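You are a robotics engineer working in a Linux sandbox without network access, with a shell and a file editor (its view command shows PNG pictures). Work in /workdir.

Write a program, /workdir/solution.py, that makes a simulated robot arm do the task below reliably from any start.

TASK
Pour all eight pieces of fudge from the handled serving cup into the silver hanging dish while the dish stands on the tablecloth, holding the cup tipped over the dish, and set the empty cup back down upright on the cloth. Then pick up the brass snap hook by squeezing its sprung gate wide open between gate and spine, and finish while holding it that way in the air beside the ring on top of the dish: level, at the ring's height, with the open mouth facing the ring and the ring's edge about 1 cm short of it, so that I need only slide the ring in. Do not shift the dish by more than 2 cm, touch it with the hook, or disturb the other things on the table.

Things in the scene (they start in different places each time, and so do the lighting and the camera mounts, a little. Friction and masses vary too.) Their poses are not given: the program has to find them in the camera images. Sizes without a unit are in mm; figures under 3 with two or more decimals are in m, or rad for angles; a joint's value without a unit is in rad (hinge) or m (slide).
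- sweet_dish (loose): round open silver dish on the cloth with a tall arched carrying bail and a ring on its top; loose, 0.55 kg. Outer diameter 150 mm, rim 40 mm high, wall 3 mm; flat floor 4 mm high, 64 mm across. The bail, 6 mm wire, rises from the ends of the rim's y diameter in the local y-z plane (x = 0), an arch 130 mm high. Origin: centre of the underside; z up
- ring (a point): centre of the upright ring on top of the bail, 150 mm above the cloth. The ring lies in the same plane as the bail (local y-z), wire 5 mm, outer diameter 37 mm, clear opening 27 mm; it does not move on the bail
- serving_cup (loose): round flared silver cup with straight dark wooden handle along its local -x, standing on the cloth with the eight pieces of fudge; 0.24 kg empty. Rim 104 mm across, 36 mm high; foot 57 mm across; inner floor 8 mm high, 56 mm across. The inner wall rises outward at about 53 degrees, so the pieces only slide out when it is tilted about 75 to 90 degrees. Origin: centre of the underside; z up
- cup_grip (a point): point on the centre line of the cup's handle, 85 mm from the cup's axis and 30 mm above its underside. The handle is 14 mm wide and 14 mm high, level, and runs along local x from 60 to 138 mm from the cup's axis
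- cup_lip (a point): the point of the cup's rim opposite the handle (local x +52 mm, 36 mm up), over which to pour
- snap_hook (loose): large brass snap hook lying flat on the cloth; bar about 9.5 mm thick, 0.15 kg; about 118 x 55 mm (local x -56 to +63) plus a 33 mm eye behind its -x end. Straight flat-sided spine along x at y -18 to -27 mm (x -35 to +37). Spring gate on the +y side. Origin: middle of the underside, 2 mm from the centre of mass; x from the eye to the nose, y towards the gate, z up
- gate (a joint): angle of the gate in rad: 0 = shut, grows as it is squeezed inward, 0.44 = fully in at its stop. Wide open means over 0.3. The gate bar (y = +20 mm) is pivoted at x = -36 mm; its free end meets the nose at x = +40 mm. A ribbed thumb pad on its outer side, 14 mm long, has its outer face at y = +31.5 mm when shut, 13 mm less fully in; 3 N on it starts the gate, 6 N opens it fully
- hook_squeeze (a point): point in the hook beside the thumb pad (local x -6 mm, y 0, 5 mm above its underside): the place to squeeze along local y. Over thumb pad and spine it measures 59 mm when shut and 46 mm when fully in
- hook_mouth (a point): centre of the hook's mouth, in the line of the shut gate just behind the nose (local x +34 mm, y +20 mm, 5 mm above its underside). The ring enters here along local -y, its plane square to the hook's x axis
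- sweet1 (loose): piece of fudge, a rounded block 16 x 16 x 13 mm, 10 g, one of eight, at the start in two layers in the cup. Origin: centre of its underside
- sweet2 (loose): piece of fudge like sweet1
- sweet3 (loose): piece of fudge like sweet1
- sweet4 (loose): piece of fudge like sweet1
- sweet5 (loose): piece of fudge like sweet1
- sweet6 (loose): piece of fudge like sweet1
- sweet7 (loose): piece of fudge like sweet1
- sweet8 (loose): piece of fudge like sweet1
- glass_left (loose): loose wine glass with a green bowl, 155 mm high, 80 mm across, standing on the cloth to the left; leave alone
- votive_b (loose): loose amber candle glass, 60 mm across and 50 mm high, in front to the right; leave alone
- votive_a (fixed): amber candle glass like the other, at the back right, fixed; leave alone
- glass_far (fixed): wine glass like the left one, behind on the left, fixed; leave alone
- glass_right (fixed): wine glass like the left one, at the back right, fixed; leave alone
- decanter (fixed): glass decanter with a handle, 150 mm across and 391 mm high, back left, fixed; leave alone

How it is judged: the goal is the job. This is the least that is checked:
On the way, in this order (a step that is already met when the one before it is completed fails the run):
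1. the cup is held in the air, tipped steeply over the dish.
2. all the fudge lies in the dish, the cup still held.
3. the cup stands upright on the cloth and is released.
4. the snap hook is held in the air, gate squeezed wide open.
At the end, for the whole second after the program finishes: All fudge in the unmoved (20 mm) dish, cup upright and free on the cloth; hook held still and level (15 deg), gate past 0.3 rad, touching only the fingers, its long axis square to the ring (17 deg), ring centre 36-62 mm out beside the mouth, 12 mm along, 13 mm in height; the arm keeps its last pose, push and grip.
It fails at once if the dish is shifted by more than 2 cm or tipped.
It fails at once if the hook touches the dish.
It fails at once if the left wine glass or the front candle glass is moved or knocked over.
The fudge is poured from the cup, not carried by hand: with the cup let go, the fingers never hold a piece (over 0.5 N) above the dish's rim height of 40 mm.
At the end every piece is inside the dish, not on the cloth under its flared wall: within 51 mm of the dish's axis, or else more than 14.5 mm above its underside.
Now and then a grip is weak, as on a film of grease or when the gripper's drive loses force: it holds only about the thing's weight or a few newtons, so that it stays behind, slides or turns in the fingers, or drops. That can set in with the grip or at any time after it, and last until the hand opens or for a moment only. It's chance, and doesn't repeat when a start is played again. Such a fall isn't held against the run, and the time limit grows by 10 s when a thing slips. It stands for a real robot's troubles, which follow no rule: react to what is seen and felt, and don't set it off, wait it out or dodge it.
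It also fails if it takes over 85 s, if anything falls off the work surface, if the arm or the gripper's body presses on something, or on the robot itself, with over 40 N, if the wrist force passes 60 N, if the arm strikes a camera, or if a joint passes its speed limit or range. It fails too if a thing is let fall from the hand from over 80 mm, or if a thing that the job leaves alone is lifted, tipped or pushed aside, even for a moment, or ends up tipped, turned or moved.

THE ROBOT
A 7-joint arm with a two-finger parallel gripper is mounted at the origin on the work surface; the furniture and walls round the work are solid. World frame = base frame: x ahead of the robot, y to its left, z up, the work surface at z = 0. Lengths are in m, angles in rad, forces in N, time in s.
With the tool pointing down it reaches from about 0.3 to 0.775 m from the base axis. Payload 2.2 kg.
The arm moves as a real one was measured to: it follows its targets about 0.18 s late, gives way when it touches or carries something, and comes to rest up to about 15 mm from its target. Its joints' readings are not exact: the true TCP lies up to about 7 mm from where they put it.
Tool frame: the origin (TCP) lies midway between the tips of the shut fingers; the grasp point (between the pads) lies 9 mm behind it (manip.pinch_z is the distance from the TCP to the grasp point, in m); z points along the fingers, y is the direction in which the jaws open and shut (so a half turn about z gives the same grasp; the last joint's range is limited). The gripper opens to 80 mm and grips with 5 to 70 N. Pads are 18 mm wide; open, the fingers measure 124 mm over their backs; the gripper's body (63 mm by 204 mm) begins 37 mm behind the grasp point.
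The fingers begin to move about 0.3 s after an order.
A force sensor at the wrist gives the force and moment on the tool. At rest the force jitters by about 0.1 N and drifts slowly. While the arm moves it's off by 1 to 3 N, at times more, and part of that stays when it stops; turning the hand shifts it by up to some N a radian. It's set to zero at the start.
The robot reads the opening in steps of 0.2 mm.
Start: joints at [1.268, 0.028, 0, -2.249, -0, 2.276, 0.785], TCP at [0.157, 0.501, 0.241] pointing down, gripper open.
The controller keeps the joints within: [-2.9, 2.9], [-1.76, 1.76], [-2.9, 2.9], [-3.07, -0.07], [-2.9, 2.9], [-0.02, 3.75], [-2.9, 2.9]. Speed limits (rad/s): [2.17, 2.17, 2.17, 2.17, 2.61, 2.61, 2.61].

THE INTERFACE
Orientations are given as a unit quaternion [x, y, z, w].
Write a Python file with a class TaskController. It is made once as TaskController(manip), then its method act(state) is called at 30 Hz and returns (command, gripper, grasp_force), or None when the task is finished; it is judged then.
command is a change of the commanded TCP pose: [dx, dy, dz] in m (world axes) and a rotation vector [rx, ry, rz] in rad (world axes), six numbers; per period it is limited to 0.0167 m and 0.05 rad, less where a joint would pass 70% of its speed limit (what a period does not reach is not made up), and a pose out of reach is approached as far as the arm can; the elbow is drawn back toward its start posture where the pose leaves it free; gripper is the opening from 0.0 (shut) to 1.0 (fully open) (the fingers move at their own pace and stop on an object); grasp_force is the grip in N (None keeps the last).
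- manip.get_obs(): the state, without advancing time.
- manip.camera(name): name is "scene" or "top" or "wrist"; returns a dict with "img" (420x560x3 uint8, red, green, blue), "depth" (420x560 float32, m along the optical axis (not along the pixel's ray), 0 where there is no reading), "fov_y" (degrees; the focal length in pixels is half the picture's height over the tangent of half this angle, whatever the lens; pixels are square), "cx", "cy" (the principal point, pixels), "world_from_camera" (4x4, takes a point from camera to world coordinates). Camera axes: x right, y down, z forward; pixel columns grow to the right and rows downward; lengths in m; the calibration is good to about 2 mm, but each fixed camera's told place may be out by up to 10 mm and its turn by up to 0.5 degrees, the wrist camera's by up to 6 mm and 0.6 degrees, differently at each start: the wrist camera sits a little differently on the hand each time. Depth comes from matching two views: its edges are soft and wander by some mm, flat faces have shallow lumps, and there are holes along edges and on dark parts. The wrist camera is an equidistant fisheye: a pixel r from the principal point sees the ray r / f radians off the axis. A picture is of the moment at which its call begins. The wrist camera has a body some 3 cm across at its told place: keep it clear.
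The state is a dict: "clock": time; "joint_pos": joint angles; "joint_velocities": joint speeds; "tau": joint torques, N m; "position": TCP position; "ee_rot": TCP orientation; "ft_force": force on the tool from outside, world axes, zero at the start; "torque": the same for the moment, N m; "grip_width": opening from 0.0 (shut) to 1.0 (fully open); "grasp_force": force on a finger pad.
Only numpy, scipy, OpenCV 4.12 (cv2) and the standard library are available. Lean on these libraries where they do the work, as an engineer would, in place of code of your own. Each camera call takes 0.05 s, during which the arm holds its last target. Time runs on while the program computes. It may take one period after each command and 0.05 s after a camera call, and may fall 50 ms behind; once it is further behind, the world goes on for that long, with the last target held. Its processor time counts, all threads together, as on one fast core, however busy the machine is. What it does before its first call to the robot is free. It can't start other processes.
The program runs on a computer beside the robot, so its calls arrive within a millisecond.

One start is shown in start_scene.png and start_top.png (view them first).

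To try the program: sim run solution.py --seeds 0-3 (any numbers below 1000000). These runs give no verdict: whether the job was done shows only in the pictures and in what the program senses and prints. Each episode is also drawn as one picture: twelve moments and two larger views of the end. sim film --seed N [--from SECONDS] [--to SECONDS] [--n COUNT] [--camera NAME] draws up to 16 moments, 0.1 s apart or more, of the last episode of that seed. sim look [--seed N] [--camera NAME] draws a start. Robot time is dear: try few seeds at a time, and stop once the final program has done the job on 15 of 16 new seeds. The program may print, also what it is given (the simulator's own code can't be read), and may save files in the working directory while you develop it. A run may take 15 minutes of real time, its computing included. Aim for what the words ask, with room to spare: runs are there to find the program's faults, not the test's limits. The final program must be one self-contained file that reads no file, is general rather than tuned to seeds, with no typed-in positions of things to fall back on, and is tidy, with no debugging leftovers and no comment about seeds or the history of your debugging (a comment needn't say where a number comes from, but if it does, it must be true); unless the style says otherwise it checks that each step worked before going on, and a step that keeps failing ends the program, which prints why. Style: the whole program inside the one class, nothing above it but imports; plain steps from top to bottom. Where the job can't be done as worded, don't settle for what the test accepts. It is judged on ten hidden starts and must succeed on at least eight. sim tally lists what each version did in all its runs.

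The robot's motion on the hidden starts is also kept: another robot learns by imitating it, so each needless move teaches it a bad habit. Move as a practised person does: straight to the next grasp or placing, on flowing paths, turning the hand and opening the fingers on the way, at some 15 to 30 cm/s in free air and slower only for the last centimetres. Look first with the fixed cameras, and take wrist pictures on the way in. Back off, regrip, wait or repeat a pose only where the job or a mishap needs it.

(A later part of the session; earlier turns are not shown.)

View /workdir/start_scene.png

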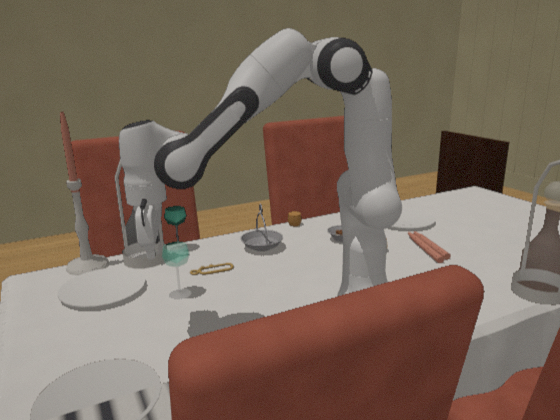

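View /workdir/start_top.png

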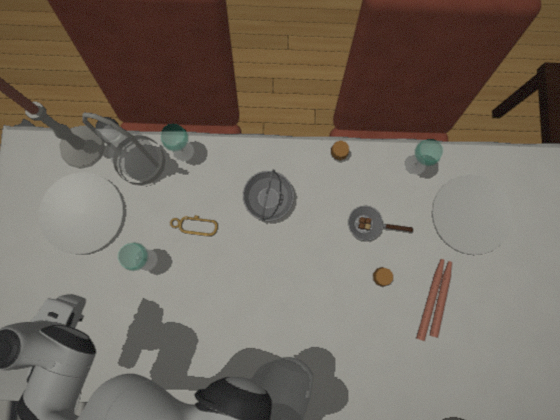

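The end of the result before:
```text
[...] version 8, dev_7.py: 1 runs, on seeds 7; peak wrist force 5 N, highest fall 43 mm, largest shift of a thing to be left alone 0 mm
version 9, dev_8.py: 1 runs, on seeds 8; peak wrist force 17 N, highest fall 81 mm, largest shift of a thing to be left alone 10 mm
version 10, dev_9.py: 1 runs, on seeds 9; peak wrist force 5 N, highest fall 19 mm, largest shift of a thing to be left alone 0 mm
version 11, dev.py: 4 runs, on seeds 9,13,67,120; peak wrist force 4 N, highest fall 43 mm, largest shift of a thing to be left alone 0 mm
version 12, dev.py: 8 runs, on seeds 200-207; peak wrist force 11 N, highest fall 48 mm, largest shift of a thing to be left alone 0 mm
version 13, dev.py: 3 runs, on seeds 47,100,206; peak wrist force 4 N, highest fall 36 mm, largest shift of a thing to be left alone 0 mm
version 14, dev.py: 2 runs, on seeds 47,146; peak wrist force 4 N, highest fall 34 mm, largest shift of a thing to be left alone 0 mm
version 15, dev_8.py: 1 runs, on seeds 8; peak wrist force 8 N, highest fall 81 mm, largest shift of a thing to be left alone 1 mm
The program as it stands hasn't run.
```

```bash
cd /workdir && cat > cl.py <<'E'
import sys
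from u import *
fs=sorted(glob.glob('data/run*'))[-int(sys.argv[1]):]
for f in fs:
  pics,log,notes=pickle.load(open(f,'rb'))
  dish=[eval(n.split('fit 3 ')[1].split(']')[0]+']') for n in notes if ' fit 3 ' in n and not n.startswith('0.00')]
  D=np.array(dish[0]);ring=np.r_[D[:2]/1e3,.15]
  R=Rotation.from_euler('Z',D[3],degrees=True).as_matrix()
  c=np.array([(l[3][:3]+tool(l[0])[:3,:3]@[.0664,.0142,-.0916]-ring)@R for l in log]);d=np.linalg.norm(c,axis=1);k=d.argmin()
  held=[n for n in notes if ' fit 6 ' in n][1].split('] ')[1:]
  print(f[-8:-4],'t %.1f'%log[k][0]['clock'],(c[k]*1e3).round(),'%.0f'%(d[k]*1e3),held, 'end',(c[k+25]*1e3).round())
E
python3 cl.py 18; cat u.py | head -20
```

```text
import numpy as np,cv2,pickle,glob
from scipy.spatial.transform import Rotation as R
np.set_printoptions(precision=4,suppress=True,linewidth=160)
def rays(c,fish):
    f=210/np.tan(np.radians(c['fov_y']/2));v,u=np.mgrid[:420,:560];x=(u-c['cx'])/f;y=(v-c['cy'])/f
    if fish:
        r=np.hypot(x,y)+1e-9;k=np.tan(r)/r;x=x*k;y=y*k
    return np.stack([x,y,np.ones_like(x)],-1)
def cloud(c,fish,T=None):
    T=c['world_from_camera'] if T is None else T
    return (rays(c,fish)*c['depth'][...,None])@T[:3,:3].T+T[:3,3]
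def tool(st):
    T=np.eye(4);T[:3,:3]=R.from_quat(st['ee_rot']).as_matrix();T[:3,3]=st['position'];return T
def col(z,lo,hi):
    return cv2.applyColorMap(np.clip((z-lo)/(hi-lo)*255,0,255).astype('u1'),cv2.COLORMAP_TURBO)
Traceback (most recent call last):
  File "/workdir/cl.py", line 8, in <module>
    R=Rotation.from_euler('Z',D[3],degrees=True).as_matrix()
      ^^^^^^^^
NameError: name 'Rotation' is not defined
```

```bash
cd /workdir && sed -i 's/R=Rotation.from_euler/Q=R.from_euler/; s/-ring)@R /-ring)@Q /' cl.py && python3 cl.py 18
```

```text
0588 t 9.2 [ 25. -17.  37.] 48 ['0.83 [-92.2, 0.5, 22.6, -0.2, -25.3, -179.8', 'w 13.3'] end [ 37. -33.  14.]
1374 t 10.7 [  9. -26.  38.] 47 ['0.77 [-92.2, 0.2, 23.0, 0.1, -25.4, 179.5', 'w 13.3'] end [-119.   14.   67.]
1970 t 10.9 [ 17. -30.  34.] 49 ['0.77 [-90.4, -0.0, 22.5, -0.4, -25.6, 179.4', 'w 13.3'] end [-119.    1.   65.]
2650 t 10.4 [ 26. -26.  30.] 47 ['0.77 [-91.6, -0.0, 22.9, -0.0, -25.2, 179.9', 'w 13.3'] end [-100.    8.   70.]
3596 t 10.6 [ 22. -30.  26.] 45 ['0.83 [-92.0, -0.2, 21.7, 0.0, -25.5, -179.9', 'w 13.3'] end [-102.    6.   68.]
3660 t 9.6 [ 27. -16.  36.] 48 ['0.74 [-92.1, 0.1, 23.2, 0.3, -25.4, -180.0', 'w 13.3'] end [ 49. -30.  13.]
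3754 t 10.5 [ 15. -30.  35.] 48 ['0.77 [-92.1, -0.6, 22.2, 0.6, -25.3, 179.3', 'w 13.3'] end [-119.    1.   68.]
3779 t 9.6 [ 23. -18.  40.] 49 ['0.74 [-92.1, -0.1, 22.5, -0.0, -25.7, 179.5', 'w 13.3'] end [ 59. -24.   7.]
4185 t 10.2 [ 27. -18.  36.] 48 ['0.74 [-92.1, 0.1, 21.8, -0.2, -25.4, 179.6', 'w 13.3'] end [ 53. -32.  11.]
4356 t 10.9 [ 12. -29.  33.] 46 ['0.69 [-91.7, -0.1, 20.3, 0.1, -25.5, 179.4', 'w 13.3'] end [-118.   -2.   64.]
4370 t 9.7 [ 24. -18.  38.] 49 ['0.69 [-91.8, -0.5, 22.8, 0.6, -25.7, 179.6', 'w 13.3'] end [ 54. -30.  11.]
4481 t 9.7 [ 26. -18.  37.] 49 ['0.71 [-92.0, -0.2, 23.4, -0.7, -25.3, -179.5', 'w 13.3'] end [ 54. -31.  11.]
8502 t 9.5 [ 17. -23.  33.] 44 ['0.66 [-92.8, 0.5, 20.2, -1.3, -21.3, -177.9', 'w 13.3'] end [ 52. -30.   0.]
9290 t 12.5 [ 27. -20.  33.] 47 ['0.91 [-86.6, 0.0, 24.9, -5.3, -25.0, -178.6', 'w 24.2'] end [ 59. -32.   3.]
0267 t 14.9 [ 17. -22.  39.] 48 ['0.77 [-86.3, -0.2, 25.1, -4.4, -24.7, -178.0', 'w 24.2'] end [ 61. -25.  -2.]
1542 t 10.8 [23. -4. 29.] 37 ['0.77 [-85.1, -2.6, 23.3, 9.4, -24.3, 160.8', 'w 15.3'] end [-102.   17.   61.]
2222 t 9.6 [ 25. -24.  35.] 50 ['0.8 [-91.6, -0.0, 23.7, -1.8, -23.9, -177.9', 'w 13.6'] end [ 53. -38.   8.]
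3094 t 9.5 [ -3. -15.  56.] 58 ['0.77 [-92.1, -0.6, 22.8, 0.6, -25.5, 179.9', 'w 13.3'] end [ 66. -18.  30.]
```

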